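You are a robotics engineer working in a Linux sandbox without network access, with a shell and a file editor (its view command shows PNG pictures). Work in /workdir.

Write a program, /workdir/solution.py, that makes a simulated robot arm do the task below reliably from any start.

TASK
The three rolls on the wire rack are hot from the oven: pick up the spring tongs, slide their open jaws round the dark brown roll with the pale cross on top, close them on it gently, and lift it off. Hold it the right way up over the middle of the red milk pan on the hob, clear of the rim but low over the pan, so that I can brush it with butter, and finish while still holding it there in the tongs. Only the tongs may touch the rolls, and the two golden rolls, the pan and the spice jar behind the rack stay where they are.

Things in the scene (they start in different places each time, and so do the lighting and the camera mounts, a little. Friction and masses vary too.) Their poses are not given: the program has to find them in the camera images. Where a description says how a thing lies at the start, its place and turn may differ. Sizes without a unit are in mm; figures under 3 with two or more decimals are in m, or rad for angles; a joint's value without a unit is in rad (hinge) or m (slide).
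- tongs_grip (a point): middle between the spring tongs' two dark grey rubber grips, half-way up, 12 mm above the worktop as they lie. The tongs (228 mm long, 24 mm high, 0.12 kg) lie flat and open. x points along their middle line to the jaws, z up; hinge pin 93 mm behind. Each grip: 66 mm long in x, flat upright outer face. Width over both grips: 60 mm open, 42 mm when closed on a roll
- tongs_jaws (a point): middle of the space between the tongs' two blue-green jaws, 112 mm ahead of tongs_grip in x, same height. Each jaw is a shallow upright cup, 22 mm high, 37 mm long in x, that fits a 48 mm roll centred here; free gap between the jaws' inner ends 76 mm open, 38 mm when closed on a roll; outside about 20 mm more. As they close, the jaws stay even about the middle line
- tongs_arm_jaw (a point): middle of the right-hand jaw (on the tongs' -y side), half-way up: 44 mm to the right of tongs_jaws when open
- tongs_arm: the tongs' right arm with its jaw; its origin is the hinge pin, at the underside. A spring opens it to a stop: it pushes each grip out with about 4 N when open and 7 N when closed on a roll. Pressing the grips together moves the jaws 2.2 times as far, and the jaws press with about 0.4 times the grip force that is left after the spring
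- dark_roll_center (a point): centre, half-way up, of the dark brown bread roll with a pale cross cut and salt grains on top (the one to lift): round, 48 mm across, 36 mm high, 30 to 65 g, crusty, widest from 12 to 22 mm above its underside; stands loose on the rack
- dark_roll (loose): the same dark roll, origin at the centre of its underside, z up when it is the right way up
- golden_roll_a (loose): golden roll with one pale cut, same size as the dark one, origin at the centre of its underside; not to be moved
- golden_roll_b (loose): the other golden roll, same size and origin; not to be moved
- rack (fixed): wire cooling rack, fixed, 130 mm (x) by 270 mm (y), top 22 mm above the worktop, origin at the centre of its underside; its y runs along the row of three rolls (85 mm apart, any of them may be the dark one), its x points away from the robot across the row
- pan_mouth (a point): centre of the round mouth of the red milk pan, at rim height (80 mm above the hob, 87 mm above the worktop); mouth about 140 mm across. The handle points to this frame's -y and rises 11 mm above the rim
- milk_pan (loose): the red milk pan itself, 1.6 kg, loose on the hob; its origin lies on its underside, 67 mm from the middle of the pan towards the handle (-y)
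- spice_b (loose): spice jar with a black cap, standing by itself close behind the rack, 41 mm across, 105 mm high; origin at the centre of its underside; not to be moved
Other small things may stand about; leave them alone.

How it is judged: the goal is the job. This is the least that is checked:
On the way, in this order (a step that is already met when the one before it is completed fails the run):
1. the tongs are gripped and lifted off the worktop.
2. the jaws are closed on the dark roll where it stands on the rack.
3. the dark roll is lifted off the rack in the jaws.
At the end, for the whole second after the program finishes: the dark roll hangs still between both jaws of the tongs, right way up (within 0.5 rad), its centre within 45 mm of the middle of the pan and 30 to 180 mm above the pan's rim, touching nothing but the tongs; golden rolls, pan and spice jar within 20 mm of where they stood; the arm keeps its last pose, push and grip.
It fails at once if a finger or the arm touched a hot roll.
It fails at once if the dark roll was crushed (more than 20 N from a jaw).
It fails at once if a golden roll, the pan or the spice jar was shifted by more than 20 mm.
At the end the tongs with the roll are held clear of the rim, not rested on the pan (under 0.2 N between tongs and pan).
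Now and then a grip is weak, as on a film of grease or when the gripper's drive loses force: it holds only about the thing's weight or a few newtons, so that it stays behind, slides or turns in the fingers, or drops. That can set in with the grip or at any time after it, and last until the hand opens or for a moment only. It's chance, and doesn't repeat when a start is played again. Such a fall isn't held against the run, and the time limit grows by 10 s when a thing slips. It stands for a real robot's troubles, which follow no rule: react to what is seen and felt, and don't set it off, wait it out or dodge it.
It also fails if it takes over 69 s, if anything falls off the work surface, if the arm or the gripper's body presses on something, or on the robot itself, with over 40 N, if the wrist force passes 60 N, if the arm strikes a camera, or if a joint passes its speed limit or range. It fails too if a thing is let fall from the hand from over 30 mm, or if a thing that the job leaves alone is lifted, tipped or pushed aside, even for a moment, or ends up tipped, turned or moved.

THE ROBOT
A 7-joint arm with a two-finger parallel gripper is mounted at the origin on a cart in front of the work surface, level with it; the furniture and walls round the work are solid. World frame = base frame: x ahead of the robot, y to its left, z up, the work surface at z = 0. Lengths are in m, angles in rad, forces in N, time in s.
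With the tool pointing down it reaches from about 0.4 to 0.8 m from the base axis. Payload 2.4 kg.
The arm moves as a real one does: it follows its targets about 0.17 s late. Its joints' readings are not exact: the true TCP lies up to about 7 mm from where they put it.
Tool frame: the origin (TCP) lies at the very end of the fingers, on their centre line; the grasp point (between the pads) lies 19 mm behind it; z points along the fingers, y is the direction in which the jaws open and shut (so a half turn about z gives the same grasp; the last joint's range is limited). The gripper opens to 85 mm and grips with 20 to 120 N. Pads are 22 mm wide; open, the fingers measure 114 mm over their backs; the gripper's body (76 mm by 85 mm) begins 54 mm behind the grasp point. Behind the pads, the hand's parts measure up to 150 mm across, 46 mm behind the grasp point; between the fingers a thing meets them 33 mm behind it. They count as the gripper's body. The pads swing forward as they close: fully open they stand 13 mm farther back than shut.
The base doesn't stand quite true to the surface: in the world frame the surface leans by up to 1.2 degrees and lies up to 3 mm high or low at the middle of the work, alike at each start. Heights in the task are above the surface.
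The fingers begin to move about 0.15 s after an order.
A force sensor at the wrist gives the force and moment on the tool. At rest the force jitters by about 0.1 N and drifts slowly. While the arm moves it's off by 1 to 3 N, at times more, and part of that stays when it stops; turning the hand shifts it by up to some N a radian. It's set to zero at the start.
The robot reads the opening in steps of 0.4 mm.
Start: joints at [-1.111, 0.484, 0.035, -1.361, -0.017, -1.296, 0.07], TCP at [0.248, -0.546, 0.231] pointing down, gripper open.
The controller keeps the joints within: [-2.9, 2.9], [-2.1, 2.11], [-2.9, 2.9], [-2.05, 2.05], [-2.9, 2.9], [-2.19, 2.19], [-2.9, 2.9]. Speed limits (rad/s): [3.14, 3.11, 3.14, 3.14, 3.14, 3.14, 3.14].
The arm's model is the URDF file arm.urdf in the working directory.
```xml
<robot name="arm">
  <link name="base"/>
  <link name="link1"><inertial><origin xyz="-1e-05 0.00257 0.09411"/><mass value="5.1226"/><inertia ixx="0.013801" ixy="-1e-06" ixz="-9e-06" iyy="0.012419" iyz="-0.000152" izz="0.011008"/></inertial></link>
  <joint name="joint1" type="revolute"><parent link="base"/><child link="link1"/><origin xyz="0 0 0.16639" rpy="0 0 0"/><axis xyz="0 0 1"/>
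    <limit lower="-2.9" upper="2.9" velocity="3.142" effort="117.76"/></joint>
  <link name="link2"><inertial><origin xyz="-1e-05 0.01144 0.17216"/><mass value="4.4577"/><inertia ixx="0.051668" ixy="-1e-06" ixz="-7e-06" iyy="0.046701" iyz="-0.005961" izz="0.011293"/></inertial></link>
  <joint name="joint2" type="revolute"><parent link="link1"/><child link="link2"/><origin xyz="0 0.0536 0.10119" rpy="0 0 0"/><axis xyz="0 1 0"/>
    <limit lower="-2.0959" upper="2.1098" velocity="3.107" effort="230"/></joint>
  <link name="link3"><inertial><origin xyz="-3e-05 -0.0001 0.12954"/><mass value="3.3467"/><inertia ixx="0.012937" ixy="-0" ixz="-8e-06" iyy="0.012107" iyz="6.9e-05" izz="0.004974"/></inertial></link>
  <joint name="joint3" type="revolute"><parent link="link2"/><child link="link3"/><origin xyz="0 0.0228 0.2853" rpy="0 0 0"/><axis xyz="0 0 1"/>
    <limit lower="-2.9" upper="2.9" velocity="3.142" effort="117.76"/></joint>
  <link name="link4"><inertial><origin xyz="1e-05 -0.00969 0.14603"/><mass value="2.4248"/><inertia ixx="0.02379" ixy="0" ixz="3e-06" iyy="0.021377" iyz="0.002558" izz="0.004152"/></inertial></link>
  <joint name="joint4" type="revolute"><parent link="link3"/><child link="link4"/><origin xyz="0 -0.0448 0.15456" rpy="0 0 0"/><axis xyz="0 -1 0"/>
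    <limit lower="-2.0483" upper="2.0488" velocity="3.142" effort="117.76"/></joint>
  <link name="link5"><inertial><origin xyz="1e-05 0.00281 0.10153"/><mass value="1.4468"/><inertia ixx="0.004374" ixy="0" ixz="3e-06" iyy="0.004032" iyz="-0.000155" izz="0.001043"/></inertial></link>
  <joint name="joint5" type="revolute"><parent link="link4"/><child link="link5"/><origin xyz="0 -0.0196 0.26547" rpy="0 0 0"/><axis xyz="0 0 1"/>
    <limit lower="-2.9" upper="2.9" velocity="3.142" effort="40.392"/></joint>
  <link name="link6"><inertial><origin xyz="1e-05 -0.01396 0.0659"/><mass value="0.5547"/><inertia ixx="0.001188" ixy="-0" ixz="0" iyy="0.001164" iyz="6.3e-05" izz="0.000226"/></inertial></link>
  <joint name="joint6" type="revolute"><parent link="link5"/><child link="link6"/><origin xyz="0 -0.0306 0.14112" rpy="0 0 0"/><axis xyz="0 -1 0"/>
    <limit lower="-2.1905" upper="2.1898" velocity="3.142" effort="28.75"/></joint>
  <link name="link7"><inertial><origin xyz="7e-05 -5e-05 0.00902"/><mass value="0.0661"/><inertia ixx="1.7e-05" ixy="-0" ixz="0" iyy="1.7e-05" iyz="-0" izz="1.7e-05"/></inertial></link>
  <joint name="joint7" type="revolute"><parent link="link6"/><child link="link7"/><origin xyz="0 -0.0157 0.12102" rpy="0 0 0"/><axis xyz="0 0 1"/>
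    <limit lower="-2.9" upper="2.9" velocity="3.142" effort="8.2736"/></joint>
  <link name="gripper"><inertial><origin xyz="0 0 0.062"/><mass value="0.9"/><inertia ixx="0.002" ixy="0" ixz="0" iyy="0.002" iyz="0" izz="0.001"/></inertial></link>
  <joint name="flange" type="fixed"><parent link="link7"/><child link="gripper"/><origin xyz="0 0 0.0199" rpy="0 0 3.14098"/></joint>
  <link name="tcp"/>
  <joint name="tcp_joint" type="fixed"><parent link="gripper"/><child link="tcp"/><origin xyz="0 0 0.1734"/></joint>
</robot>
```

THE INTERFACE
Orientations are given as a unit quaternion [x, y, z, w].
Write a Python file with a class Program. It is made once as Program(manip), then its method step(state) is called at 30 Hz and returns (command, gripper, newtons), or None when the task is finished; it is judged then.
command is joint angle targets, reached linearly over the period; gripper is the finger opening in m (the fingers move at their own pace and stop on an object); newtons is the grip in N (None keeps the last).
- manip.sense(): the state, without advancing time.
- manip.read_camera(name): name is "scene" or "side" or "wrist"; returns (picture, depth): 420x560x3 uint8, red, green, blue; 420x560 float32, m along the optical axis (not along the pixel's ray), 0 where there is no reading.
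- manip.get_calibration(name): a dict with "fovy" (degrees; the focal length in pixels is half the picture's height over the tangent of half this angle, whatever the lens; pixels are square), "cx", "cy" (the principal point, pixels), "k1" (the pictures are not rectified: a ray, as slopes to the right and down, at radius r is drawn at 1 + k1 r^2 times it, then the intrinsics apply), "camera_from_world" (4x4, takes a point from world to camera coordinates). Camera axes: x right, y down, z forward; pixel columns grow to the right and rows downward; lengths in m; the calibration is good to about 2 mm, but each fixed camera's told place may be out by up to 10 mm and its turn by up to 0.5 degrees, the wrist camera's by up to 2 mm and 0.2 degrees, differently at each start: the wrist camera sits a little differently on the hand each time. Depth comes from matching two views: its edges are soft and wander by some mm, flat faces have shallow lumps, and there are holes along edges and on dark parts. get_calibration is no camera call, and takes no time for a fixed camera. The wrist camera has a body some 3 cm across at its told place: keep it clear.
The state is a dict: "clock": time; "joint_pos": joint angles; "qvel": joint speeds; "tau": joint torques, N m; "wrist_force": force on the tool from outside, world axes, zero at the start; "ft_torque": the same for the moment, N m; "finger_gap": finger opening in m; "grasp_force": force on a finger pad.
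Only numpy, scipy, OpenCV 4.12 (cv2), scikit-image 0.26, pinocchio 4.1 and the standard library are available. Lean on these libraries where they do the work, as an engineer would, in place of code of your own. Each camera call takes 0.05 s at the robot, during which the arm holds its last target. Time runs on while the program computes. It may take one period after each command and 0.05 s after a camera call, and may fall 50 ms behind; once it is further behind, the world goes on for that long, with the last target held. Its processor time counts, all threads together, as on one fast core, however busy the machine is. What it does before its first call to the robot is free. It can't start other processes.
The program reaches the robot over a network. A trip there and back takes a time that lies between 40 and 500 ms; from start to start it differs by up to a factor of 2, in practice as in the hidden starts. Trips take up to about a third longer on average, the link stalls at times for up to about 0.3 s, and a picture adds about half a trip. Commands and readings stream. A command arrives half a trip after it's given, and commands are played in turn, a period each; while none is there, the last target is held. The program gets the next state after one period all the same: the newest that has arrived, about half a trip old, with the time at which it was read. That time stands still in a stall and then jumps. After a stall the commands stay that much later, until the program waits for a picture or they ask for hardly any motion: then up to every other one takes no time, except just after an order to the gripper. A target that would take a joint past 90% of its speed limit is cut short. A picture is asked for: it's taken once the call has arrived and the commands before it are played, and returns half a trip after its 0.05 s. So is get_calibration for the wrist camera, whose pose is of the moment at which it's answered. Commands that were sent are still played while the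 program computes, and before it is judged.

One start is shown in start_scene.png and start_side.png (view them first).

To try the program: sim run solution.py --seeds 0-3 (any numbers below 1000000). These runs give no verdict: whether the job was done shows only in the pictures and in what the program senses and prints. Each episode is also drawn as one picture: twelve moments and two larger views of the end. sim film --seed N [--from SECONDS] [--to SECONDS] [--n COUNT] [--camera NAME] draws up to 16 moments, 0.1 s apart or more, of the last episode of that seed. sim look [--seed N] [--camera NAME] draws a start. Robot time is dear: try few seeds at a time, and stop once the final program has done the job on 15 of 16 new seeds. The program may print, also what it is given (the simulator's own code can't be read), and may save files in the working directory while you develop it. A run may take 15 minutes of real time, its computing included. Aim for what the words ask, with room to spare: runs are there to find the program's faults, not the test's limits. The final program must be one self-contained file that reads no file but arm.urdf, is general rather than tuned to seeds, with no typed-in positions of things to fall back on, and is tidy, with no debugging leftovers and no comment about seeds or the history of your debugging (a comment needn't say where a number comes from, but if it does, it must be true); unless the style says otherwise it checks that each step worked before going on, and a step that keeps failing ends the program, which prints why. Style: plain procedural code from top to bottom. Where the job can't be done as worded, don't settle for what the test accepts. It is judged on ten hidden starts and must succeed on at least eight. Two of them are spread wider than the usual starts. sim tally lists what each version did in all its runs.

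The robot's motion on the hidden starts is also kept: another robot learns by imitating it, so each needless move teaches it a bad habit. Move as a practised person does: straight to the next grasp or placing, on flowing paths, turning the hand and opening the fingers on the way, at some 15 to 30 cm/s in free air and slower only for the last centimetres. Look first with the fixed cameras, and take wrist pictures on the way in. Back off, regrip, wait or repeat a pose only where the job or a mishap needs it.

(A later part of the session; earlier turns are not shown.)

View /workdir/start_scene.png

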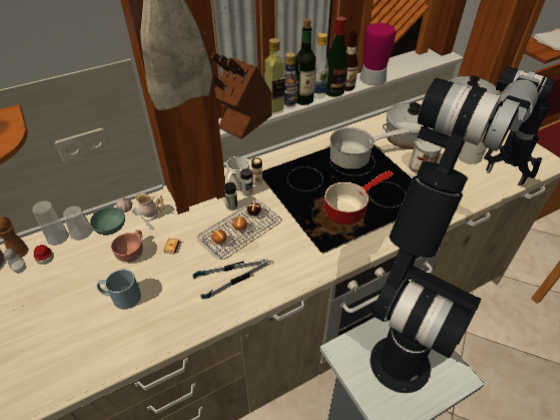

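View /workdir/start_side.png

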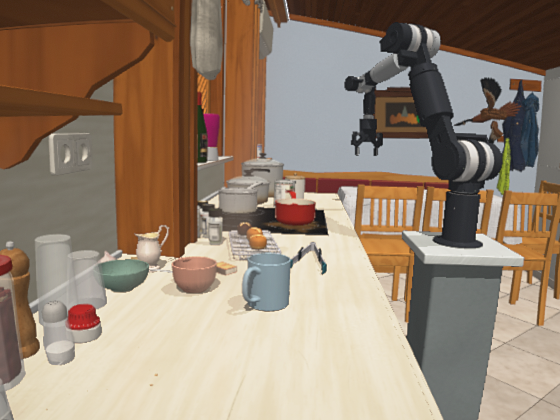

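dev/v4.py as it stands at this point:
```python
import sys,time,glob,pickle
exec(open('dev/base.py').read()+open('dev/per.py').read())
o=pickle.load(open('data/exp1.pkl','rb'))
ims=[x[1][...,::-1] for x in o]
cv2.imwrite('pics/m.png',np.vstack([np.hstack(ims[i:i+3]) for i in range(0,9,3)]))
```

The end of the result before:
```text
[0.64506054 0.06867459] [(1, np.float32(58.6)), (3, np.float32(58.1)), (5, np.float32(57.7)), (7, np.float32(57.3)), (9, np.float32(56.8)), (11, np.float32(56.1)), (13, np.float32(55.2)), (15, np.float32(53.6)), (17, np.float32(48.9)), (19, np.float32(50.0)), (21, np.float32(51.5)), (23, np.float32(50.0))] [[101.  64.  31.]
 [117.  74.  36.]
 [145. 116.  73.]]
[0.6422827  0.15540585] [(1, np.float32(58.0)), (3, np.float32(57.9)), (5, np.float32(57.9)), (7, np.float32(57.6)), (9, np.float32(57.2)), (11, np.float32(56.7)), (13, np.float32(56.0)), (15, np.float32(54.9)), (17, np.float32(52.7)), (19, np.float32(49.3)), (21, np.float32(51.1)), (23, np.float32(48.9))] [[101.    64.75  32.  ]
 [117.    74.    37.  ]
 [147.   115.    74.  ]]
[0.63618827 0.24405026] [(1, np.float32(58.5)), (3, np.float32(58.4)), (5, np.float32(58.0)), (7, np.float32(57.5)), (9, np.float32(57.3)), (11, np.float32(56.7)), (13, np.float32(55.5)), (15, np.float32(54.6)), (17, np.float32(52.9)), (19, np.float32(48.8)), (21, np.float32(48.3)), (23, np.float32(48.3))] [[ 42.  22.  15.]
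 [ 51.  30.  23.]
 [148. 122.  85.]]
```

```bash
cd /workdir; cat > solution.py <<'E'
"""Lift the dark roll off the rack with the spring tongs and hold it over the milk pan.

A hand pose is [x, y, z, yaw, pitch]. The hand frame has its origin at the TCP, z up along the
fingers and x on the wrist camera's side, so that held tongs point along it with their jaws in view.
"""
from itertools import combinations
from types import SimpleNamespace

import cv2
import numpy as np
import pinocchio as pin
from scipy import ndimage
from scipy.optimize import least_squares, lsq_linear
from scipy.spatial.transform import Rotation

cv2.setNumThreads(1)

DT = 1 / 30
ARM = pin.buildModelFromUrdf("arm.urdf")
ARM_DATA = ARM.createData()
TCP = ARM.getFrameId("tcp")
Q_MAX = ARM.upperPositionLimit - 0.06
HAND_FROM_TOOL = np.diag([1.0, -1.0, -1.0, 1.0])

FAST, SLOW, TURN_RATE = 0.28, 0.07, 1.4        # m/s, m/s, rad/s
GAP_FREE, GAP_CARRY, GAP_ON_ROLL, GAP_SQUEEZE = 0.080, 0.057, 0.042, 0.032
GRIP_FORCE = 22.0                              # about 7 N at each jaw

# Tongs frame: origin at tongs_grip, x to the jaws, z up.
HINGE_X, JAWS_X = -0.093, 0.112
JAW_BACK_X = 0.0935
EDGE_X = [-0.093, -0.034, -0.030, 0.031, 0.035, 0.091, 0.095, 0.112, 0.130]
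EDGE_Y = [0.0, 0.014, 0.022, 0.027, 0.029, 0.042, 0.040, 0.044, 0.041]
EDGE_Z = [0.010, 0.010, 0.012, 0.012, 0.010, 0.010, 0.011, 0.011, 0.011]
GRASP_X, GRASP_Z = 0.015, -0.010               # where the TCP goes in the tongs frame
PAD_SWING = 0.0025                             # the pads' advance from GAP_CARRY to GAP_ON_ROLL

ROLL_RADIUS, ROLL_HALF = 0.024, 0.018
RACK_TOP, PAN_RIM, PAN_RADIUS = 0.022, 0.087, 0.070
OVER_RIM = 0.055                               # roll's centre above the rim at the end
RUN_IN = 0.055                                 # length of the slide round the roll


class Mishap(Exception):
    """A step did not work; the job goes back and tries again."""


class GiveUp(Exception):
    """The job cannot go on."""


# ---------------------------------------------------------------- geometry

def wrap(angle):
    return (angle + np.pi) % (2 * np.pi) - np.pi


def heading(yaw):
    return np.array([np.cos(yaw), np.sin(yaw), 0.0])


def bearing(point):
    return np.arctan2(point[1], point[0])


def frame(pose):
    T = np.eye(4)
    T[:3, :3] = Rotation.from_euler("ZY", pose[3:5]).as_matrix()
    T[:3, 3] = pose[:3]
    return T


def pose_of(T):
    return np.r_[T[:3, 3], bearing(T[:3, 0]), -np.arcsin(T[2, 0])]


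def transform(T, points):
    return points @ T[:3, :3].T + T[:3, 3]


def seen_from(pose, points):
    return transform(np.linalg.inv(frame(pose)), points)


def shifted(pose, x=0.0, z=0.0):
    """The pose moved along its heading and upwards."""
    return pose + np.r_[x * heading(pose[3]) + [0, 0, z], 0, 0]


def unwound(pose):
    """The same pose, with the yaw that the last joint can reach."""
    radial = bearing(pose)
    return np.r_[pose[:3], radial + wrap(pose[3] - radial), pose[4]]


def level(plane, points):
    """Height of the worktop under the points."""
    return points[..., 0] * plane[0] + points[..., 1] * plane[1] + plane[2]


# ---------------------------------------------------------------- motion

def hand_frame(q):
    pin.framesForwardKinematics(ARM, ARM_DATA, q)
    return ARM_DATA.oMf[TCP].homogeneous @ HAND_FROM_TOOL


def solve_ik(pose, q):
    """Joint angles near q; the elbow stays up unless the last joint runs short of range."""
    goal = frame(pose)
    weight = np.array([30.0, 30.0, 30.0, 1.0, 1.0, 1.0])
    eye = np.eye(7)
    for _ in range(2):
        now = hand_frame(q)
        J = pin.computeFrameJacobian(ARM, ARM_DATA, q, TCP, pin.LOCAL_WORLD_ALIGNED)
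        error = np.r_[goal[:3, 3] - now[:3, 3], pin.log3(goal[:3, :3] @ now[:3, :3].T)]
        over = q[6] - np.clip(q[6], -2.4, 2.4)
        A = np.vstack([weight[:, None] * J, 0.03 * eye, 0.006 * eye[2], 0.03 * abs(over) * eye[6]])
        b = np.r_[weight * error, np.zeros(7), -0.006 * q[2], -0.03 * abs(over) * over]
        q = q + lsq_linear(A, b, (-Q_MAX - q, Q_MAX - q), method="bvls").x
    return q


def command(robot):
    return robot.q, robot.gap, GRIP_FORCE


def hold(robot, seconds):
    for _ in range(round(seconds / DT)):
        yield command(robot)


def move(robot, *legs, check=None):
    """Flow through the (pose, speed) legs with rounded corners, from rest to rest."""
    path = [robot.pose]
    for pose, speed in legs:
        step = pose - path[-1]
        seconds = max(np.linalg.norm(step[:3]) / speed, abs(step[3:]).max() / TURN_RATE, DT)
        path.extend(np.linspace(path[-1], pose, int(np.ceil(seconds / DT)) + 1)[1:])
    window = np.hanning(15)
    path = np.pad(path, ((5, 6), (0, 0)), mode="edge")
    for pose in ndimage.convolve1d(path, window / window.sum(), axis=0, mode="nearest"):
        robot.pose, robot.q = pose, solve_ik(pose, robot.q)
        yield command(robot)
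        if check:
            check(robot)


# ---------------------------------------------------------------- cameras

def focal_length(cal):
    return 210 / np.tan(np.radians(cal["fovy"]) / 2)


def make_camera(cal):
    u, v = np.meshgrid(np.arange(560), np.arange(420))
    drawn = np.dstack([u - cal["cx"], v - cal["cy"]]) / focal_length(cal)
    ray = drawn
    for _ in range(5):
        ray = drawn / (1 + cal["k1"] * (ray ** 2).sum(-1, keepdims=True))
    rays = np.dstack([ray, np.ones_like(u)]).astype(np.float32)
    return SimpleNamespace(cal=cal, rays=rays, pose=np.linalg.inv(cal["camera_from_world"]))


def make_view(camera, pose, rgb, depth):
    """A picture with a world point per pixel; `solid` leaves out the smear along depth edges."""
    depth = np.where(depth > 0, depth, np.nan).astype(np.float32)
    xyz = transform(pose.astype(np.float32), camera.rays * depth[..., None])
    slope = np.hypot(*np.gradient(depth)) * focal_length(camera.cal) / depth
    return SimpleNamespace(rgb=rgb.astype(np.float32), xyz=xyz, solid=slope < 3, cal=camera.cal, pose=pose)


def project(view, points):
    p = transform(np.linalg.inv(view.pose), points)
    ray = p[..., :2] / p[..., 2:]
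    drawn = ray * (1 + view.cal["k1"] * (ray ** 2).sum(-1, keepdims=True))
    return focal_length(view.cal) * drawn + [view.cal["cx"], view.cal["cy"]]


def scene_view(robot):
    return make_view(robot.scene, robot.scene.pose, *robot.manip.read_camera("scene"))


def wrist_view(robot):
    yield from hold(robot, 0.17)
    picture = robot.manip.read_camera("wrist")
    hand = hand_frame(robot.manip.sense()["joint_pos"])
    view = make_view(robot.wrist, hand @ robot.mount, *picture)
    view.hand = hand
    return view


# ---------------------------------------------------------------- perception

def in_reach(points):
    return (points[..., 0] > 0.25) & (np.hypot(points[..., 0], points[..., 1]) < 0.9)


def fit_worktop(view):
    """Plane z = a x + b y + c through the pale, low points (which leaves out the hob)."""
    p, grey = view.xyz[::3, ::3], view.rgb[::3, ::3].mean(-1)
    low = (abs(p[..., 2]) < 0.03) & in_reach(p)
    if low.sum() < 500:
        raise GiveUp("the worktop is not in view")
    p = p[low & (grey > 0.5 * np.percentile(grey[low], 90))]
    A = np.c_[p[:, :2], np.ones(len(p))]
    keep = np.ones(len(p), bool)
    for _ in range(6):
        plane = np.linalg.lstsq(A[keep], p[keep, 2], rcond=None)[0]
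        miss = abs(A @ plane - p[:, 2])
        keep = miss < 3 * np.median(miss)
    return plane


def find_tongs(view, plane):
    """Rough pose of the lying tongs: the best match of their V to low, dark ridges in a top view."""
    cell, margin = 0.004, 36
    x, y = np.meshgrid(np.arange(0.22, 0.88, cell), np.arange(-0.6, 0.8, cell), indexing="ij")
    grid = np.dstack([x, y, x])
    grid[..., 2] = level(plane, grid) + 0.012
    pixels = project(view, grid).astype(np.float32)
    height = np.nan_to_num(view.xyz[..., 2] - level(plane, view.xyz), nan=0.01).astype(np.float32)
    height = cv2.remap(height, pixels, None, cv2.INTER_NEAREST, borderValue=1.0)
    grey = cv2.remap(view.rgb.mean(-1), pixels, None, cv2.INTER_LINEAR)
    disc = cv2.getStructuringElement(cv2.MORPH_ELLIPSE, (9, 9))
    dark = 1 - grey / (cv2.morphologyEx(grey, cv2.MORPH_CLOSE, disc) + 1)
    low = (height > -0.015) & (height < 0.05)
    ridge = np.where(low, np.clip(height, -0.005, 0.025) / 0.02 + dark, 0).astype(np.float32)
    ridge = np.minimum(cv2.GaussianBlur(ridge, None, 0.8) - cv2.GaussianBlur(ridge, None, 3), 0.4)
    padded = np.pad(ridge * ndimage.binary_erosion(low, np.ones((5, 5))), margin)
    along = np.linspace(-0.085, 0.125, 22)
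    shape = np.vstack([np.c_[along, side * 0.215 * (along - HINGE_X), 0 * along] for side in (1, -1)])
    best, pose = 0.25 * len(shape), None
    for yaw in np.linspace(-np.pi, np.pi, 90, endpoint=False):
        score = np.zeros_like(ridge)
        for i, j, _ in np.rint(transform(frame([0, 0, 0, yaw, 0]), shape) / cell).astype(int) + margin:
            score += padded[i:i + score.shape[0], j:j + score.shape[1]]
        if score.max() > best:
            best, pose = score.max(), np.r_[grid.reshape(-1, 3)[score.argmax()], yaw, 0]
    return pose


def fit_tongs(view, pose, from_x=-0.08):
    """Fit the tongs' top edges to a wrist view, from a rough pose. None if they are not there."""
    local = seen_from(pose, view.xyz)
    x, y, z = np.moveaxis(local, -1, 0)
    near = (x > from_x) & (x < 0.15) & (abs(y) < 0.07) & (z > -0.012) & (z < 0.03)
    z = np.where(near, z, -1).astype(np.float32)
    red, green, blue = np.moveaxis(cv2.blur(view.rgb, (3, 3)), -1, 0)
    teal = np.minimum(green, blue) > 1.3 * red + 3
    top = near & view.solid & (z > cv2.dilate(z, np.ones((7, 7))) - 0.002) & (teal | (red < 1.2 * blue + 5))
    if top.sum() < 150:
        return None
    every = top.sum() // 600 + 1
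    points, jaw = view.xyz[top][::every], teal[top][::every]

    def misses(guess):
        x, y, z = seen_from(guess, points).T
        edge = np.interp(x, EDGE_X, EDGE_Y) - guess[5] * (x - HINGE_X)
        beyond = np.where(jaw, x - np.clip(x, JAW_BACK_X, EDGE_X[-1]), np.maximum(x - 0.099, 0))
        return np.r_[abs(y) - edge, z - np.interp(x, EDGE_X, EDGE_Z), beyond]

    guess = np.r_[pose, 0.0]
    for scale in (0.006, 0.002):
        guess = least_squares(misses, guess, loss="cauchy", f_scale=scale, max_nfev=15, ftol=1e-4,
                              x_scale=[1, 1, 1, 10, 10, 10]).x
    x, y, _ = seen_from(guess, points).T
    good = np.linalg.norm(misses(guess).reshape(3, -1), axis=0) < 0.005
    if min((good & (y > 0)).sum(), (good & (y < 0)).sum()) < 40 or (good & jaw).sum() < 10:
        return None
    return shifted(guess[:5], x=np.percentile(x[good & jaw], 3) - JAW_BACK_X - 0.001)


def find_rolls(view, plane):
    """Rough centres of the three rolls in their row, the dark one first."""
    height = view.xyz[..., 2] - level(plane, view.xyz)
    labels, _ = ndimage.label((height > 0.036) & (height < 0.2) & in_reach(view.xyz))
    blobs = []
    for label, box in enumerate(ndimage.find_objects(labels), 1):
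        mask = labels[box] == label
        if mask.sum() < 30:
            continue
        p, colour = view.xyz[box][mask], np.median(view.rgb[box][mask], axis=0)
        size = 4 * np.sqrt(np.linalg.eigvalsh(np.cov(p[:, :2].T)))
        if 0.02 < size[0] and size[1] < 0.07 and np.percentile(height[box][mask], 90) < 0.075:
            centre = p.mean(0)
            centre[2] = level(plane, centre) + RACK_TOP + ROLL_HALF
            blobs.append((colour[0], centre))

    def misfit(three):
        gaps = sorted(np.linalg.norm(a[1] - b[1]) for a, b in combinations(three, 2))
        return abs(np.array(gaps) - [0.088, 0.088, 0.172]).max()

    row = min(combinations(blobs, 3), key=misfit, default=None)
    if row is None or misfit(row) > 0.035:
        return None
    return np.array([centre for _, centre in sorted(row, key=lambda blob: blob[0])])


def fit_roll(view, centre):
    """Fit the dark roll's dome to a wrist view, from a rough centre. None if it is not there."""
    offset = view.xyz - centre
    near = view.solid & (np.hypot(offset[..., 0], offset[..., 1]) < 0.045) & (abs(offset[..., 2] - 0.017) < 0.019)
    points = view.xyz[near]
    if len(points) < 200:
        return None
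    axes = np.array([ROLL_RADIUS, ROLL_RADIUS, ROLL_HALF])

    def misses(guess):
        return (np.linalg.norm((points - guess) / axes, axis=1) - 1) * ROLL_HALF

    start = np.r_[np.median(points[:, :2], axis=0), np.percentile(points[:, 2], 90) - ROLL_HALF]
    fit = least_squares(misses, start, loss="cauchy", f_scale=0.0015, max_nfev=20)
    return fit.x if np.mean(abs(fit.fun) < 0.003) > 0.6 else None


def fit_rim(view, centre, reach):
    """Centre of the circle of pan wall just under the rim, from a rough pan_mouth."""
    offset = view.xyz - centre
    off_ring = abs(np.hypot(offset[..., 0], offset[..., 1]) - PAN_RADIUS)
    points = view.xyz[(off_ring < reach) & (offset[..., 2] > -0.03) & (offset[..., 2] < 0.008)][:, :2]
    if len(points) < 80:
        return None
    points = points[::len(points) // 1000 + 1]
    fit = least_squares(lambda c: np.linalg.norm(points - c, axis=1) - PAN_RADIUS, centre[:2],
                        loss="cauchy", f_scale=0.004)
    return np.r_[fit.x, centre[2]] if np.mean(abs(fit.fun) < 0.008) > 0.5 else None


def find_pan(view, plane):
    """pan_mouth, found behind the largest stretch of red wall."""
    height = view.xyz[..., 2] - level(plane, view.xyz)
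    red, green, blue = np.moveaxis(view.rgb, -1, 0)
    wall = (red > 1.6 * np.maximum(green, blue)) & (green < 1.35 * blue + 4) & (red > 30)
    wall &= (height > 0.015) & (height < 0.08) & in_reach(view.xyz)
    if wall.sum() < 80:
        return None
    labels, _ = ndimage.label(wall)
    centre = view.xyz[labels == np.bincount(labels[wall]).argmax()].mean(0)
    centre = centre + 0.055 * heading(bearing(centre - view.pose[:3, 3]))
    centre[2] = level(plane, centre) + PAN_RIM
    return fit_rim(view, centre, 0.03)


# ---------------------------------------------------------------- planning

def hand_for_jaws(grip, point, yaw):
    """Hand pose that holds the tongs level with their jaws at the point; grip: tongs in the hand."""
    tongs = shifted(np.r_[point, yaw, 0], x=-JAWS_X)
    return unwound(pose_of(frame(tongs) @ np.linalg.inv(frame(grip))))


def choose_heading(point, run_in, obstacles, preferred):
    """Heading for the tongs at a point: within the arm's reach, with room beside them."""
    def merit(yaw):
        x, y, _ = seen_from([*point, yaw, 0], obstacles).T
        room = np.hypot(x - np.clip(x, -0.22 - run_in, 0.02), np.maximum(abs(y) - 0.047, 0)).min(initial=1)
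        radius = np.linalg.norm((point - (JAWS_X - GRASP_X + run_in) * heading(yaw))[:2])
        return min(room, 0.014) - 2 * max(0.445 - radius, radius - 0.78, 0) - 0.004 * abs(yaw - preferred)

    return max(preferred + np.linspace(-1.6, 1.6, 65), key=merit)


def clear_height(world, start, end, radius):
    """Height at which what is carried passes over everything within the radius of the way."""
    way = (end - start)[:2]
    offset = world.clutter[:, :2] - start[:2]
    share = np.clip(offset @ way / (way @ way + 1e-9), 0, 1)
    tops = world.clutter[np.linalg.norm(offset - share[:, None] * way, axis=1) < radius, 2]
    return min(np.sort(np.r_[np.zeros(10), tops])[-10] + 0.03, 0.2)


# ---------------------------------------------------------------- the job

def need(found, why):
    if found is None:
        raise GiveUp(why)
    return found


def tongs_felt(robot):
    robot.numb = robot.numb + 1 if robot.state["grasp_force"] < 0.5 else 0
    if robot.numb > 6:
        raise Mishap("the tongs have left the fingers")


def roll_felt(robot):
    tongs_felt(robot)
    if not 0.036 < robot.state["finger_gap"] < 0.049:
        raise Mishap("the jaws are not closed on the roll")


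def survey(robot):
    """Find everything with the fixed camera."""
    view = scene_view(robot)
    plane = fit_worktop(view)
    rolls = need(find_rolls(view, plane), "the three rolls are not to be seen")
    height = view.xyz[..., 2] - level(plane, view.xyz)
    return SimpleNamespace(
        plane=plane, roll=rolls[0], golden=rolls[1:],
        tongs=need(find_tongs(view, plane), "the tongs are not to be seen"),
        pan=need(find_pan(view, plane), "the red pan is not to be seen"),
        clutter=view.xyz[(height > 0.035) & (height < 0.17) & in_reach(view.xyz)])


def look_at_roll(robot, world):
    """Measure the roll from above on the way to the tongs; this also corrects the fixed camera."""
    radial = bearing(world.roll)
    yaw = 0.3 * robot.pose[3] + 0.7 * unwound(world.tongs)[3]
    yaw = np.clip(yaw, radial - 1.7, radial + 1.7)
    spot = world.roll - 0.035 * heading(yaw) - 0.05 * heading(radial) + [0, 0, 0.14]
    yield from move(robot, (np.r_[spot, yaw, 0], FAST))
    view = yield from wrist_view(robot)
    roll = need(fit_roll(view, world.roll), "the dark roll is not where the fixed camera saw it")
    shift = roll - world.roll
    world.roll, world.golden, world.pan = roll, world.golden + shift, world.pan + shift
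    world.tongs[:2] += shift[:2]
    world.clutter = world.clutter + shift
    offset = view.xyz[::2, ::2] - roll
    distance = np.hypot(offset[..., 0], offset[..., 1])
    standing = view.solid[::2, ::2] & (offset[..., 2] > -0.010) & (offset[..., 2] < 0.1)
    world.beside_roll = view.xyz[::2, ::2][standing & (distance > 0.035) & (distance < 0.3)]


def pick_up_tongs(robot, world):
    robot.gap = GAP_FREE
    yield from move(robot, (unwound(shifted(world.tongs, x=GRASP_X, z=0.085)), FAST))
    view = yield from wrist_view(robot)
    world.tongs[2] = level(fit_worktop(view), world.tongs) + 0.012
    world.tongs = need(fit_tongs(view, world.tongs), "the tongs are not where the fixed camera saw them")
    grasp = shifted(world.tongs, x=GRASP_X, z=GRASP_Z)
    grasp[3] = robot.pose[3] + wrap(grasp[3] - robot.pose[3])
    yield from move(robot, (shifted(grasp, z=0.03), 0.16), (grasp, SLOW))
    robot.gap = GAP_CARRY
    for _ in range(45):
        yield command(robot)
        if robot.state["grasp_force"] > 2 and robot.state["finger_gap"] < GAP_CARRY + 0.0015:
            return
    raise Mishap("the fingers did not close on the tongs")


def see_grip(robot, expected):
    """Pose of the tongs in the hand, and the view it was measured in."""
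    view = yield from wrist_view(robot)
    tongs = fit_tongs(view, pose_of(view.hand @ frame(expected)), from_x=0.035)
    if tongs is None:
        raise Mishap("the tongs have turned in the fingers")
    grip = pose_of(np.linalg.inv(view.hand) @ frame(tongs))
    if np.linalg.norm((grip - expected)[:3]) > 0.009 or abs(grip[4] - expected[4]) > 0.1:
        raise Mishap("the tongs have slid in the fingers")
    return grip, view


def take_roll(robot, world):
    grip = np.array([-GRASP_X, 0, -GRASP_Z, 0, 0])
    yaw = choose_heading(world.roll, RUN_IN, world.beside_roll, 0.5 * bearing(world.roll))
    aim = world.roll + [0, 0, PAD_SWING]
    ready = shifted(hand_for_jaws(grip, aim, yaw), x=-RUN_IN, z=0.012)
    top = max(clear_height(world, robot.pose, ready, 0.15), ready[2] + 0.02)
    rise = np.r_[robot.pose[:2], top, robot.pose[3], 0]
    over = np.r_[shifted(ready, x=-0.01)[:2], top, ready[3:]]
    robot.numb = 0
    yield from move(robot, (shifted(robot.pose, z=0.015), 0.1), (rise, 0.2), (over, FAST), (ready, 0.15),
                    check=tongs_felt)
    grip, _ = yield from see_grip(robot, grip)
    around = hand_for_jaws(grip, aim, yaw)
    yield from move(robot, (shifted(around, x=-0.035), SLOW), (around, SLOW), check=tongs_felt)
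    for robot.gap in np.linspace(GAP_CARRY, GAP_SQUEEZE, 22):
        yield command(robot)
    for _ in range(30):
        yield command(robot)
        if robot.state["grasp_force"] > 0.7 * GRIP_FORCE:
            break
    roll_felt(robot)
    return shifted(grip, z=-PAD_SWING)


def hold_over_pan(robot, world, grip):
    aim = world.pan + [0, 0, OVER_RIM]
    yaw = choose_heading(aim, 0, np.empty((0, 3)), bearing(aim))
    goal = hand_for_jaws(grip, aim, yaw)
    rise = np.r_[robot.pose[:2] + 0.15 * (goal - robot.pose)[:2], goal[2], robot.pose[3:]]
    yield from move(robot, (shifted(robot.pose, z=0.015), SLOW), (shifted(robot.pose, z=0.06), 0.15),
                    (rise, 0.2), (goal, 0.22), check=roll_felt)
    grip, view = yield from see_grip(robot, grip)
    mouth = fit_rim(view, world.pan, 0.03)


def job(robot):
    robot.q = robot.state["joint_pos"]
    robot.pose = pose_of(hand_frame(robot.q))
    robot.gap = GAP_FREE
    robot.scene = make_camera(robot.manip.get_calibration("scene"))
    robot.wrist = make_camera(robot.manip.get_calibration("wrist"))
    robot.mount = np.linalg.inv(hand_frame(robot.q)) @ robot.wrist.pose
    try:
        world = survey(robot)
        yield from look_at_roll(robot, world)
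        yield from pick_up_tongs(robot, world)
        grip = yield from take_roll(robot, world)
        yield from hold_over_pan(robot, world, grip)
        print("done")
    except (Mishap, GiveUp) as trouble:
        print("stopped:", trouble)
        yield from hold(robot, 1)
        yield from wrist_view(robot)
        scene_view(robot)


class Program:
    def __init__(self, manip):
        self.robot = SimpleNamespace(manip=manip)
        self.job = job(self.robot)

    def step(self, state):
        self.robot.state = state
        return next(self.job, None)
E
cat > dev/log.py <<'E'


# ---- development logging
import pickle, time, os
np.set_printoptions(precision=4, suppress=True, linewidth=200)
LOG = dict(views=[], states=[], calls=[])
_R = []
def _clock(): return round(_R[0].state['clock'], 2)
def _spy(name):
    f = globals()[name]
    def g(*a, **k):
        t = time.process_time(); r = f(*a, **k)
        args = [x for x in a if isinstance(x, np.ndarray) and x.size < 8]
        LOG['calls'].append((name, len(LOG['views']) - 1, args, k, r))
        s = ''
        if name == 'fit_tongs' and r is not None and k:
            s = pose_of(np.linalg.inv(a[0].hand) @ frame(r))
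        print(_clock(), name, r, 'from', args[0] if args and name.startswith('fit') else '', s, f'{time.process_time()-t:.3f}s')
        return r
    globals()[name] = g
for _n in ['fit_tongs', 'fit_roll', 'fit_rim', 'choose_heading', 'find_tongs']: _spy(_n)
_mv = make_view
def make_view(camera, pose, rgb, depth):
    LOG['views'].append((camera.cal, pose, rgb, depth, _R[0].manip.sense(), _R[0].q))
    return _mv(camera, pose, rgb, depth)
_P = Program
class Program(_P):
    def step(self, state):
        if not _R: _R.append(self.robot)
        out = _P.step(self, state)
        LOG['states'].append((state, out))
        if out is None:
            tag = f'{time.time()%1e5:.2f}'
            print('log', tag, 'gap', state['finger_gap'], 'f', round(state['grasp_force'], 1), state['wrist_force'])
            pickle.dump(LOG, open(f'data/log{tag}.pkl', 'wb'))
        return out
E
cat > dev/go.sh <<'E'
cd /workdir; cat solution.py dev/log.py $2 > dev/run.py; sim run dev/run.py --seeds $1
E
sh dev/go.sh 0-3
```

```text
seed 0: ran (8.95 s, 0.12 s of it while the program computed)
  peaks (forces smoothed over 0.04 s; joint_speed as a share of its limit): {'wrist_N': 1.02, 'joint_speed': 0.64}
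  printed:
    0.0 find_tongs [ 0.472   0.428   0.0088 -2.3736  0.    ] from   0.064s
    0.0 fit_rim [ 0.6095 -0.2276  0.071 ] from [ 0.6014 -0.2509  0.071 ]  0.008s
    4.16 fit_roll [0.6445 0.248  0.0483] from [0.6334 0.2424 0.0323]  0.010s
    5.67 fit_tongs None from [ 0.4831  0.4336  0.0216 -2.3736  0.    ]  0.028s
    stopped: the tongs are not where the fixed camera saw them
    log 25897.57 gap 0.08008 f 0.0 [ 0.7832 -0.366  -0.2143]
seed 1: ran (8.29 s, 0.12 s of it while the program computed)
  peaks (forces smoothed over 0.04 s; joint_speed as a share of its limit): {'wrist_N': 1.09, 'joint_speed': 0.18}
  printed:
    0.0 find_tongs [0.448  0.336  0.0115 0.6981 0.    ] from   0.065s
    0.0 fit_rim [ 0.6021 -0.1868  0.0788] from [ 0.5987 -0.1889  0.0788]  0.012s
    3.68 fit_roll [0.6189 0.1909 0.0468] from [0.6088 0.1932 0.0376]  0.008s
    5.17 fit_tongs None from [0.4581 0.3337 0.0183 0.6981 0.    ]  0.045s
    stopped: the tongs are not where the fixed camera saw them
    log 25896.90 gap 0.08008 f 0.0 [-0.0393  1.2675  0.1749]
seed 2: ran (8.52 s, 0.12 s of it while the program computed)
  peaks (forces smoothed over 0.04 s; joint_speed as a share of its limit): {'wrist_N': 1.44, 'joint_speed': 0.18}
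  printed:
    0.0 find_tongs [0.432  0.376  0.0112 1.2566 0.    ] from   0.068s
    0.0 fit_rim [ 0.6307 -0.165   0.0779] from [ 0.63   -0.1672  0.0779]  0.012s
    3.92 fit_roll [0.6459 0.2395 0.0462] from [0.6303 0.2556 0.0377]  0.008s
    5.41 fit_tongs None from [0.4475 0.3599 0.0167 1.2566 0.    ]  0.028s
    stopped: the tongs are not where the fixed camera saw them
    log 25899.09 gap 0.08008 f 0.0 [-0.3453  0.1556  0.2701]
seed 3: ran (8.31 s, 0.2 s of it while the program computed)
  peaks (forces smoothed over 0.04 s; joint_speed as a share of its limit): {'wrist_N': 1.1, 'joint_speed': 0.21}
  printed:
    0.0 find_tongs [0.468  0.212  0.0083 2.1642 0.    ] from   0.064s
    0.0 fit_rim [ 0.633  -0.1724  0.0819] from [ 0.6286 -0.1807  0.0819]  0.012s
    3.34 fit_roll [0.614  0.0617 0.0455] from [0.609  0.0663 0.0359]  0.012s
    4.97 fit_tongs None from [0.473  0.2074 0.0172 2.1642 0.    ]  0.048s
    stopped: the tongs are not where the fixed camera saw them
    log 25897.28 gap 0.08008 f 0.0 [-0.1678 -0.4219 -0.247 ]
seed 0 drawn, picture: /workdir/pics/film_18_0.png
seed 1 drawn, picture: /workdir/pics/film_18_1.png
seed 2 drawn, picture: /workdir/pics/film_18_2.png
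seed 3 drawn, picture: /workdir/pics/film_18_3.png
4 run
```

```bash
cd /workdir; cat > dev/off.py <<'E'
import sys,glob,pickle
exec(open('solution.py').read())
np.set_printoptions(precision=4, suppress=True, linewidth=200)
def load(f):
    L=pickle.load(open(f,'rb'));vs=[]
    for cal,pose,rgb,dep,st,q in L['views']:
        v=make_view(make_camera(cal),pose,rgb,dep);v.hand=hand_frame(st['joint_pos']);v.st=st;v.q=q;vs.append(v)
    return L,vs
E
cat > dev/t3.py <<'E'
exec(open('dev/off.py').read());ims=[]
for f in sorted(glob.glob('data/log*'))[-4:]:
    L,vs=load(f)
    for v in vs[1:-1]: print(hand_frame(v.q)[:3,3]-v.hand[:3,3],v.st['qvel'])
    n,i,a,k,r=[c for c in L['calls'] if c[0]=='fit_tongs'][0];view=vs[i];pose=a[0]
    x,y,z=np.moveaxis(seen_from(pose,view.xyz),-1,0)
    near = (x > -.08) & (x < 0.15) & (abs(y) < 0.07) & (z > -0.012) & (z < 0.03)
    z = np.where(near, z, -1).astype(np.float32)
    red, green, blue = np.moveaxis(cv2.blur(view.rgb, (3, 3)), -1, 0)
    teal = np.minimum(green, blue) > 1.3 * red + 3
    top = near & view.solid & (z > cv2.dilate(z, np.ones((7, 7))) - 0.002) & (teal | (red < 1.2 * blue + 5))
    im=view.rgb.copy();im[top]=(255,0,0);im[top&teal]=(0,255,0);ims.append(im[...,::-1])
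cv2.imwrite('pics/m.png',np.vstack([np.hstack(ims[:2]),np.hstack(ims[2:])]))
E
python dev/t3.py
```

View /workdir/pics/m.png

```text
[ 0.0007  0.0013 -0.0002] [ 0.0273  0.0123 -0.0247  0.0232  0.0118 -0.0047 -0.0122]
[-0.0004  0.0009 -0.0005] [ 0.0072  0.0022 -0.0096  0.005   0.0107  0.0045 -0.0151]
[ 0. -0.  0.] [ 0.0007  0.0001  0.      0.0001  0.0007  0.0003 -0.0004]
[ 0.0007  0.0008 -0.0002] [ 0.0164  0.0082 -0.0139  0.0156  0.0088 -0.0044 -0.0191]
[ 0.0002  0.001  -0.    ] [ 0.0102  0.0022 -0.008  -0.0001  0.007   0.0057 -0.0196]
[ 0. -0.  0.] [-0.0002 -0.0007 -0.0002  0.001  -0.0006 -0.0015  0.0007]
[ 0.0007  0.001  -0.0004] [ 0.0091  0.0105 -0.0149  0.0256  0.0098 -0.0087  0.0028]
[ 0.0007 -0.      0.001 ] [ 0.02    0.0127 -0.0691  0.0144  0.0862 -0.0212 -0.0088]
[-0. -0. -0.] [ 0.0003 -0.0001 -0.0008  0.0007 -0.0008  0.      0.0007]
[ 0.0006  0.0011 -0.0003] [ 0.0156  0.0091 -0.0144  0.0207  0.0113 -0.0055 -0.0139]
[-0.0001  0.0017  0.0001] [ 0.0354  0.0081 -0.0428  0.0161  0.0212  0.014  -0.0431]
[ 0. -0.  0.] [-0.0003 -0.0003  0.0002 -0.0008  0.     -0.0001 -0.    ]
[ WARN:0@1.238] global loadsave.cpp:1063 imwrite_ Unsupported depth image for selected encoder is fallbacked to CV_8U.
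```

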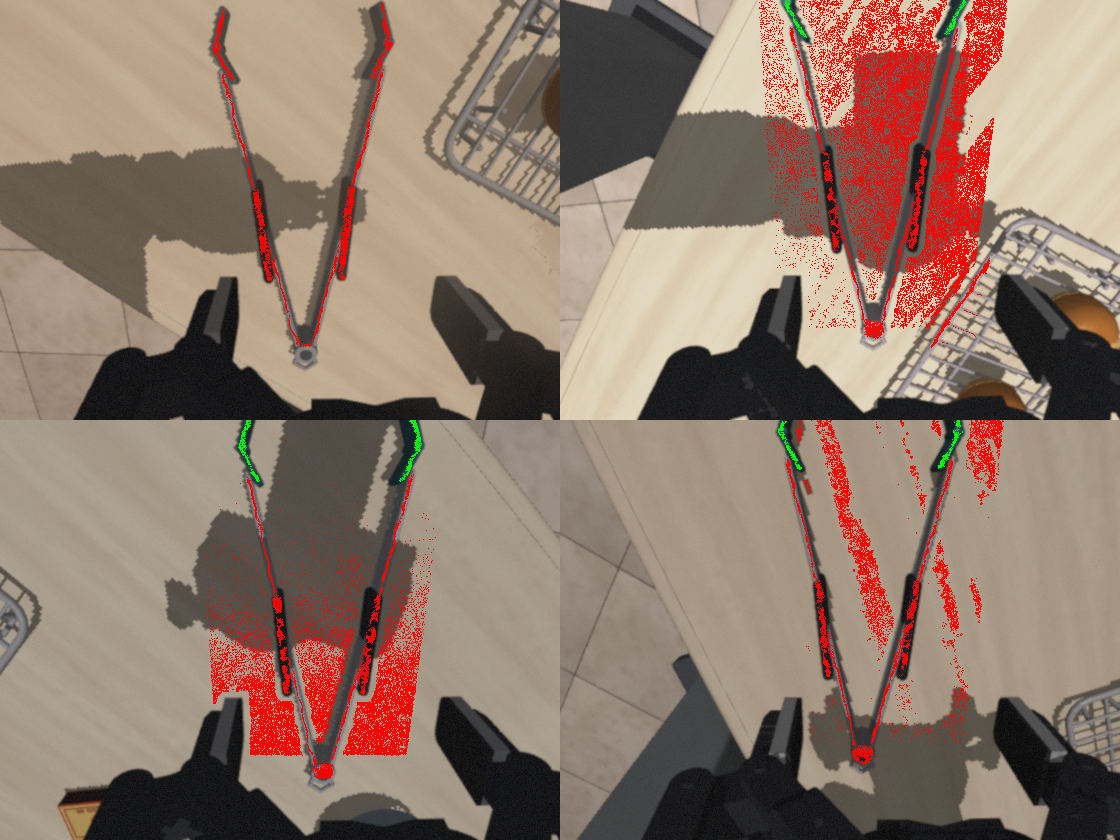

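```bash
cd /workdir; cat > dev/ed1.py <<'E'
s=open('solution.py').read()
a=s.index('JAW_BACK_X =');b=s.index('GRASP_X, GRASP_Z')
s=s[:a]+'''TOP_EDGES = [[(-0.093, 0.0), (0.098, 0.0440)],                          # arm, x and y when open
             [(-0.029, 0.0225), (0.032, 0.0275)],                      # rubber grip
             [(0.094, 0.0385), (0.112, 0.0450), (0.129, 0.0415)]]      # jaw
TOP_X, TOP_Z = [-0.034, -0.030, 0.032, 0.036], [0.0105, 0.012, 0.012, 0.0105]
'''+s[b:]
a=s.index('def fit_tongs');b=s.index('def find_rolls')
s=s[:a]+'''def edge_distance_map():
    """Distance to the top edges of one arm of the open tongs, in 0.5 mm cells from (-0.15, -0.05)."""
    picture = np.ones((320, 700), np.uint8)
    lines = [np.rint((np.array(edge) + [0.15, 0.05]) * 2000).astype(np.int32) for edge in TOP_EDGES]
    return ndimage.distance_transform_edt(cv2.polylines(picture, lines, False, 0)) / 2000


EDGE_DISTANCE = edge_distance_map()


def fit_tongs(view, pose, from_x=-0.08):
    """Fit the tongs' top edges to a wrist view, from a rough pose. None if they are not there."""
    x, y, z = np.moveaxis(seen_from(pose, view.xyz), -1, 0)
    near = (x > from_x) & (x < 0.15) & (abs(y) < 0.07) & (z > -0.008) & (z < 0.03)
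    z = np.clip(np.nan_to_num(z, nan=-0.015), -0.015, 0.03).astype(np.float32)
    thin = cv2.morphologyEx(z, cv2.MORPH_TOPHAT, np.ones((31, 31))) > 0.008
    points = view.xyz[near & thin & view.solid & (z > cv2.dilate(z, np.ones((9, 9))) - 0.002)]
    if len(points) < 150:
        return None
    points = points[::len(points) // 700 + 1]

    def misses(guess):
        x, y, z = seen_from(guess, points).T
        y = abs(y) + guess[5] * (x - HINGE_X)
        aside = ndimage.map_coordinates(EDGE_DISTANCE, [(y + 0.05) * 2000, (x + 0.15) * 2000],
                                        order=1, mode="nearest")
        return np.r_[aside, z - np.interp(x, TOP_X, TOP_Z)]

    guess = np.r_[pose, 0.0]
    for scale in (0.006, 0.002):
        guess = least_squares(misses, guess, loss="cauchy", f_scale=scale, max_nfev=20, ftol=1e-4,
                              x_scale=[1, 1, 1, 10, 10, 10]).x
    x, y, _ = seen_from(guess, points).T
    good = np.linalg.norm(misses(guess).reshape(2, -1), axis=0) < 0.004
    lengths = [len(np.unique(np.rint(x[good & (side * y > 0)] / 0.005))) * 0.005 for side in (1, -1)]
    return guess[:5] if min(lengths) > 0.045 and -0.02 < guess[5] < 0.2 else None


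'''+s[b:]
s=s.replace('''            centre = p.mean(0)
''','''            centre = p.mean(0) + 0.008 * heading(bearing(p.mean(0) - view.pose[:3, 3]))
''')
s=s.replace("x=GRASP_X, z=0.085","x=GRASP_X + 0.008, z=0.085")
open('solution.py','w').write(s)
E
python dev/ed1.py
cat > dev/t3.py <<'E'
exec(open('dev/off.py').read());ims=[];import time
def draw(view,r,close=0):
    im=view.rgb.copy().astype('u1')
    for e in TOP_EDGES:
        for s in(1,-1):
            e_=np.array(e);p=np.c_[e_[:,0],s*(e_[:,1]-close*(e_[:,0]+.093)),0*e_[:,0]+.011]
            cv2.polylines(im,[np.rint(project(view,transform(frame(r),p))).astype('i4')],False,(255,0,0))
    return im[...,::-1]
for f in sorted(glob.glob('data/log*'))[-4:]:
    L,vs=load(f)
    n,i,a,k,r=[c for c in L['calls'] if c[0]=='fit_tongs'][0];view=vs[i];pose=a[0];t=time.time()
    r=fit_tongs(view,pose);print(r,r-pose,time.time()-t)
    for j in range(5): 
        e=fit_tongs(view,r+np.random.uniform(-1,1,5)*[.015,.015,.002,.08,0]);print('   ',e-r if e is not None else None)
    ims.append(draw(view,r))
for name,rgb,dep,cal,pose,st in pickle.load(open('data/exp1.pkl','rb'))[3:]:
    v=make_view(make_camera(cal),pose,rgb,dep);H=hand_frame(st['joint_pos'])
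    r=fit_tongs(v,pose_of(H@frame([-.015,0,.01,0,0])),.035);print(name,pose_of(np.linalg.inv(H)@frame(r)) if r is not None else None)
    if name in('down','up'):ims.append(draw(v,r,.02*(name=='up')))
cv2.imwrite('pics/m.png',np.vstack([np.hstack(ims[:3]),np.hstack(ims[3:])]))
E
python dev/t3.py
```

View /workdir/pics/m.png

```text
[ 0.4543  0.3404  0.0178  0.7283 -0.0204] [-0.0038  0.0067 -0.0005  0.0302 -0.0204] 0.03193354606628418
    [ 0.0002  0.     -0.      0.0014 -0.0003]
    [ 0.     -0.0001  0.      0.0019  0.0007]
    [-0.0002 -0.0001  0.0002 -0.0006  0.0033]
    [ 0.0002 -0.     -0.0001  0.0019 -0.001 ]
    [ 0.0002  0.     -0.0001  0.0014 -0.0009]
[ 0.4597  0.2208  0.0168  2.1892 -0.0016] [-0.0134  0.0134 -0.0004  0.025  -0.0016] 0.04335165023803711
    [-0.0013  0.0017 -0.0002 -0.0003 -0.0043]
    [-0.0016  0.0022 -0.0002 -0.0007 -0.0049]
    [-0.0006  0.0005 -0.0001 -0.0029 -0.0014]
    [-0.0015  0.0021 -0.0003 -0.     -0.0057]
    [-0.0012  0.0017 -0.0002  0.0001 -0.0039]
[ 0.4729  0.4294  0.0211 -2.3549  0.0202] [-0.0102 -0.0042 -0.0005  0.0188  0.0202] 0.026051759719848633
    [-0.      0.      0.     -0.0002  0.0005]
    [-0.0007 -0.0004 -0.0004  0.0014 -0.0049]
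    [ 0.0002  0.0002  0.0001 -0.0008  0.0006]
    [-0.0007 -0.0003 -0.0004  0.0018 -0.0051]
    [-0.0007 -0.0004 -0.0004  0.002  -0.0049]
[ 0.4452  0.376   0.0167  1.2568 -0.016 ] [-0.0023  0.0161 -0.0001  0.0001 -0.016 ] 0.03318524360656738
    [ 0.0002  0.0008 -0.0004  0.0004 -0.0062]
    [ 0.0003  0.0014 -0.0004 -0.0011 -0.0063]
    [ 0.0002  0.0008 -0.0003  0.0005 -0.006 ]
    [ 0.0003  0.0009 -0.0004  0.0008 -0.0064]
    [-0.0004 -0.0005  0.0001 -0.002   0.0001]
down [-0.0122  0.0003  0.0092  0.0256 -0.0008]
grip [-0.012  -0.0013  0.0095  0.0214  0.0013]
up [-0.0118 -0.0011  0.0091  0.018  -0.0098]
0.05 [-0.0115 -0.0014  0.0077  0.0248 -0.0058]
0.042 [-0.0118 -0.0009  0.0066  0.0254 -0.002 ]
0.02 [-0.0121 -0.0005  0.0047  0.0372 -0.0032]
```

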